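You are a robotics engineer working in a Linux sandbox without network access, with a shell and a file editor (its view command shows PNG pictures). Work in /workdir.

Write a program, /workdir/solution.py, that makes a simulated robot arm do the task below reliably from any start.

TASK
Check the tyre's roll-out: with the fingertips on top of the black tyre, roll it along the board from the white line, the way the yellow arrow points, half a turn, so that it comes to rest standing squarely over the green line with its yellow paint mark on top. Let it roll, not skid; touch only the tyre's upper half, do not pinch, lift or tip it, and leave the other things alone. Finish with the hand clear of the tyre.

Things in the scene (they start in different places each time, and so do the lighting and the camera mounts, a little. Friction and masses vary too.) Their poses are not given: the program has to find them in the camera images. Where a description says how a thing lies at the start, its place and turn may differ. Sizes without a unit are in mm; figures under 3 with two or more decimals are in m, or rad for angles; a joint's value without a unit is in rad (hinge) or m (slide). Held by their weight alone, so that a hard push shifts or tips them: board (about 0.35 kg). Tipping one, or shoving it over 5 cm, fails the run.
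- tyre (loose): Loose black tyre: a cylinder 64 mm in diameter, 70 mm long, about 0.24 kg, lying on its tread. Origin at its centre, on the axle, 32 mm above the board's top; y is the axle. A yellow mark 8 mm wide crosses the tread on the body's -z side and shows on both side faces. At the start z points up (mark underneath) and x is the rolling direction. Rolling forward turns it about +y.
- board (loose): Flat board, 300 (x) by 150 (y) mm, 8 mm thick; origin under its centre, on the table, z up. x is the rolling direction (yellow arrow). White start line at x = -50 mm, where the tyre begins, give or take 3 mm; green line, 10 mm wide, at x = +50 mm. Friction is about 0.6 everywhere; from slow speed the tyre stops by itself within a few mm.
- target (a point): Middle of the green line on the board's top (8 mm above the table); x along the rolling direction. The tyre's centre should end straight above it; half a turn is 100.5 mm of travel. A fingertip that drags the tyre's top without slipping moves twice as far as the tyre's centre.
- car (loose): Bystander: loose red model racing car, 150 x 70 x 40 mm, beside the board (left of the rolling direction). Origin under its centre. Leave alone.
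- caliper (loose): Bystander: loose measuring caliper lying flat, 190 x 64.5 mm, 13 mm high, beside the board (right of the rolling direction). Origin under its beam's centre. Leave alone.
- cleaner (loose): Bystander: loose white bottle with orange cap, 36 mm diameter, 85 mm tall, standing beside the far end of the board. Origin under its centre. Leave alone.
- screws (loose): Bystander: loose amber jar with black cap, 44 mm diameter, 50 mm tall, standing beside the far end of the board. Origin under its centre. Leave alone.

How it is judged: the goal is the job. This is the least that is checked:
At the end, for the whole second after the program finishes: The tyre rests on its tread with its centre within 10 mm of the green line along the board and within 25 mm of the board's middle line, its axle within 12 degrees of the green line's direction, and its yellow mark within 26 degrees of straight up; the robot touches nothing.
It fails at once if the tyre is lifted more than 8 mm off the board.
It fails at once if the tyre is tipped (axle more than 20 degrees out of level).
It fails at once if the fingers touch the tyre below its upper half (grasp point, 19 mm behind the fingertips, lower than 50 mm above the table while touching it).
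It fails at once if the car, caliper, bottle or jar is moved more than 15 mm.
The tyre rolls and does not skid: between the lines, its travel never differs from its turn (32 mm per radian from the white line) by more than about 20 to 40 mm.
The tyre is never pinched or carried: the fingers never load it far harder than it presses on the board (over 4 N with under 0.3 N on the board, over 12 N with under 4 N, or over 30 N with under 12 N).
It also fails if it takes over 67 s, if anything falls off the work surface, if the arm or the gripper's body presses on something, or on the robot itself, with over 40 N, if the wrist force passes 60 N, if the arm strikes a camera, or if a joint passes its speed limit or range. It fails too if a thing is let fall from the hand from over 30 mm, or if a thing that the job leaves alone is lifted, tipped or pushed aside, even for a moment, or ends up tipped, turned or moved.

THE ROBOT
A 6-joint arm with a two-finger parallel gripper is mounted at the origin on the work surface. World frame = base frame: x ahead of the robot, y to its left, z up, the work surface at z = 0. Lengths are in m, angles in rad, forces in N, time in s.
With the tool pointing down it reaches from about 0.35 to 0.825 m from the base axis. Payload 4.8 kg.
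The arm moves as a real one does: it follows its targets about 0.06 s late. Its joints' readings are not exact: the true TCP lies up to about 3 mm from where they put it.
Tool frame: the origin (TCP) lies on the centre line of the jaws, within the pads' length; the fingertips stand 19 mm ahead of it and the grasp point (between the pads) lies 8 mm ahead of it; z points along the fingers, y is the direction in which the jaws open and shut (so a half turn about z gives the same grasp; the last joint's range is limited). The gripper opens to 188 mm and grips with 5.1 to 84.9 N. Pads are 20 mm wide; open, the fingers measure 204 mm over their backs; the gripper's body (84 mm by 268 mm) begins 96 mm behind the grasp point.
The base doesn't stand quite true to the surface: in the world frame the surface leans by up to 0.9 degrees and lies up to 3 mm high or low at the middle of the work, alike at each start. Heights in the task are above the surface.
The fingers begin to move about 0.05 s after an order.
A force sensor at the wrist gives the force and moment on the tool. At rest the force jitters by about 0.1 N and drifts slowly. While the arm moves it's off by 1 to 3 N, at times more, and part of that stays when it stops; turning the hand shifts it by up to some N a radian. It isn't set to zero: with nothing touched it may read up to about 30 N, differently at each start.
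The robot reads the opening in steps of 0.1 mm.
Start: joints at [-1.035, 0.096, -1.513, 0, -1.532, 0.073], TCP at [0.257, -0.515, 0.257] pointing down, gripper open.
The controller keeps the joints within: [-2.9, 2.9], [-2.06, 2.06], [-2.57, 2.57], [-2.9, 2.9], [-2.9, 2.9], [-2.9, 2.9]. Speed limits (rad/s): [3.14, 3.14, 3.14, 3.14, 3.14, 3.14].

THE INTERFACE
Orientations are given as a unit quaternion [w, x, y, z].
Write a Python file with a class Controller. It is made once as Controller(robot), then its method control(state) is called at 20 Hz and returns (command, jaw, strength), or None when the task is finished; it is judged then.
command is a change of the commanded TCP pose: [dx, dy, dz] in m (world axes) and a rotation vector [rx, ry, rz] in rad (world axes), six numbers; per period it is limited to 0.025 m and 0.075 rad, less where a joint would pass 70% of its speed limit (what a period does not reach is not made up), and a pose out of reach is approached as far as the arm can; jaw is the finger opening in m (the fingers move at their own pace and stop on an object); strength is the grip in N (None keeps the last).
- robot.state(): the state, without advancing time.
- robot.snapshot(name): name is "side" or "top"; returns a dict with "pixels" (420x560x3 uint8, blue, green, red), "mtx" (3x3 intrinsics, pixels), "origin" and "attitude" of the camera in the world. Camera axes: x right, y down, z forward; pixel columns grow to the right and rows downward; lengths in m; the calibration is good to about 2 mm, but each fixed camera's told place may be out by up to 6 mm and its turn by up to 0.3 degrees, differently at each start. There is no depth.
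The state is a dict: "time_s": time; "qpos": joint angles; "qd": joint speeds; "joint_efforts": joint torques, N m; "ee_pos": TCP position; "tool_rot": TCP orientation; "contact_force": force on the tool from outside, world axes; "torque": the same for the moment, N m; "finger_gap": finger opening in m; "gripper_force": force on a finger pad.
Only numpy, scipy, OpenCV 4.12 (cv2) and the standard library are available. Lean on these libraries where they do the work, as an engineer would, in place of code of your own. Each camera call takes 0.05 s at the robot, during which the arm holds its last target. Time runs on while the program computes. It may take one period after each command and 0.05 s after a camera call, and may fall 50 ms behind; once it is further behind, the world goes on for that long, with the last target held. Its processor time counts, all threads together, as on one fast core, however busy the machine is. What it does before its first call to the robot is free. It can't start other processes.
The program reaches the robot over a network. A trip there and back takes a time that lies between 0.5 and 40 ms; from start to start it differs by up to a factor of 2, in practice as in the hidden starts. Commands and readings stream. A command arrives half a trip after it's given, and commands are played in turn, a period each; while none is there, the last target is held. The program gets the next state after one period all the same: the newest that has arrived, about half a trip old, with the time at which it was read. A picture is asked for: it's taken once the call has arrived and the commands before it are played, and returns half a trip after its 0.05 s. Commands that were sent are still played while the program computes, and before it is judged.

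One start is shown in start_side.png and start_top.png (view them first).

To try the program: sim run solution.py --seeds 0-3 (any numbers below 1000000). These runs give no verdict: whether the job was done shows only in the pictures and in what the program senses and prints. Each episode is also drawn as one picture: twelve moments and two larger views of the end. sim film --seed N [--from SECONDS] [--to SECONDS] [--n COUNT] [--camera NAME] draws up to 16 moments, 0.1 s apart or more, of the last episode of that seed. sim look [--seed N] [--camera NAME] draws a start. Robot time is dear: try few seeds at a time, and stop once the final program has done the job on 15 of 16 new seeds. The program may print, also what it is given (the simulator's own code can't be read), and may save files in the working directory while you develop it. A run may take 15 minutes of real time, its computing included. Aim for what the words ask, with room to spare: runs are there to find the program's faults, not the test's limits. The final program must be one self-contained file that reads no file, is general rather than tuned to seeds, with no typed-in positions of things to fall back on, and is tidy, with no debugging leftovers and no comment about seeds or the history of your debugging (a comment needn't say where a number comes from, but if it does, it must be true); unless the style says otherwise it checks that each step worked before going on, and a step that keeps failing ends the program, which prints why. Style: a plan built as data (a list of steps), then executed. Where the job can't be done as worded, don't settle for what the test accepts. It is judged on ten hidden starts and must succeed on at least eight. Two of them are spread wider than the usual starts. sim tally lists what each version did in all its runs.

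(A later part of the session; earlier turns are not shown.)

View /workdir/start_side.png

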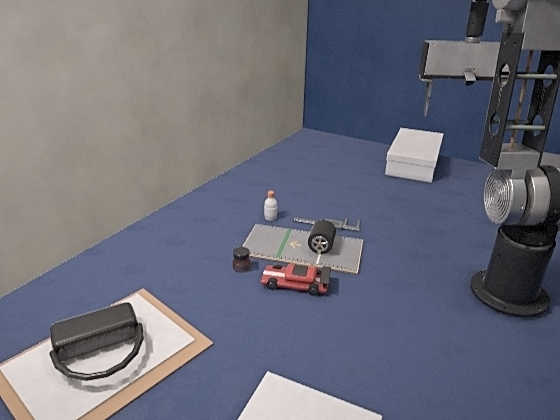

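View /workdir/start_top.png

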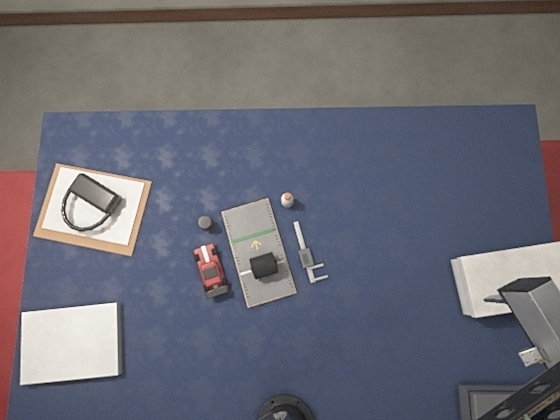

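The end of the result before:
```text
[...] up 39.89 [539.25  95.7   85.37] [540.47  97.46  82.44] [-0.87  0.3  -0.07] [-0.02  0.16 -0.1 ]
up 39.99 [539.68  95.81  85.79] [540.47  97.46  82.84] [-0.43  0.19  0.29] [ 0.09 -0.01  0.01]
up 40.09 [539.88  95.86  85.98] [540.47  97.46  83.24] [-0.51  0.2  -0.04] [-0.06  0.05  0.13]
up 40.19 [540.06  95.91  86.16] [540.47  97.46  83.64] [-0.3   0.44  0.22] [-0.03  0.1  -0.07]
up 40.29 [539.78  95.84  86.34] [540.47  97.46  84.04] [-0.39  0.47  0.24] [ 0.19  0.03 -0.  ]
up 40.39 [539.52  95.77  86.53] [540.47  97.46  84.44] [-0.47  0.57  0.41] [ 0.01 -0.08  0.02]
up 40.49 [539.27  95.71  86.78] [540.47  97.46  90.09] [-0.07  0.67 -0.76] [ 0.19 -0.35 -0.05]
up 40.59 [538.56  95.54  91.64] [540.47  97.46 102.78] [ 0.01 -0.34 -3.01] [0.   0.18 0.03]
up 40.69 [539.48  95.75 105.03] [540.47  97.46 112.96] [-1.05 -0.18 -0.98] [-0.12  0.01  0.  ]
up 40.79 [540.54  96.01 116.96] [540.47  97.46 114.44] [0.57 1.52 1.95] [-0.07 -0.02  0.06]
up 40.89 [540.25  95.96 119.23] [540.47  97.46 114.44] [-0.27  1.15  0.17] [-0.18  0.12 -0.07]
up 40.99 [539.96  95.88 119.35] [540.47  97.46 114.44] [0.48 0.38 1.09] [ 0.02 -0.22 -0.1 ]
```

View /workdir/pics/film_9_1.png

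```bash
cd /workdir; sim film --seed 1 --from 32 --to 41 --n 12; python3 -c "
import matplotlib; print('mpl')"
```

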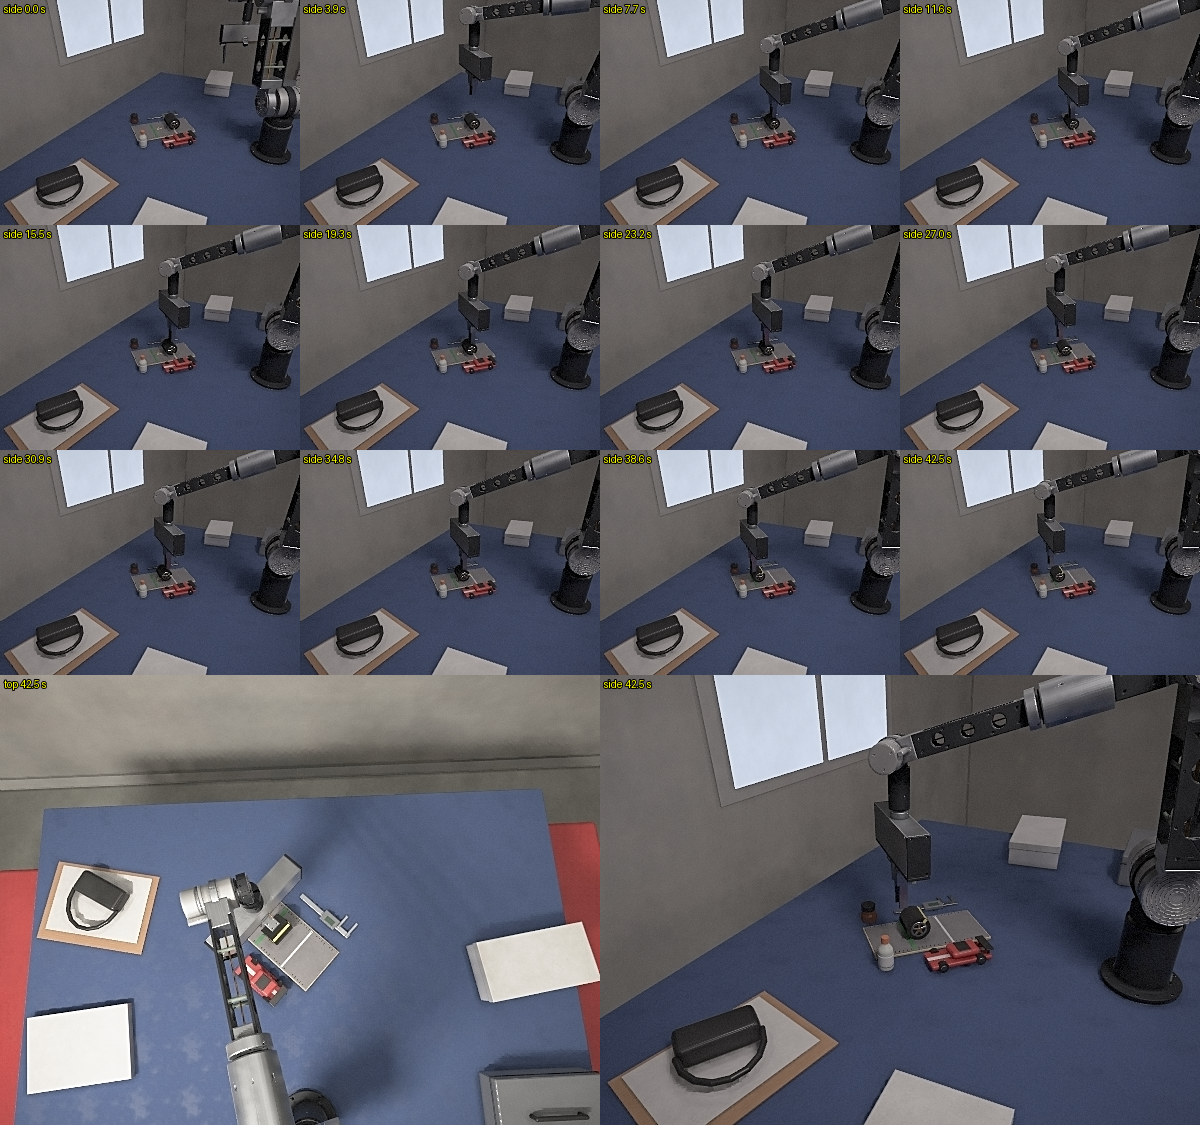

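```text
picture: /workdir/pics/part_0_1.png
Traceback (most recent call last):
  File "<string>", line 2, in <module>
    import matplotlib; print('mpl')
    ^^^^^^^^^^^^^^^^^
ModuleNotFoundError: No module named 'matplotlib'
```

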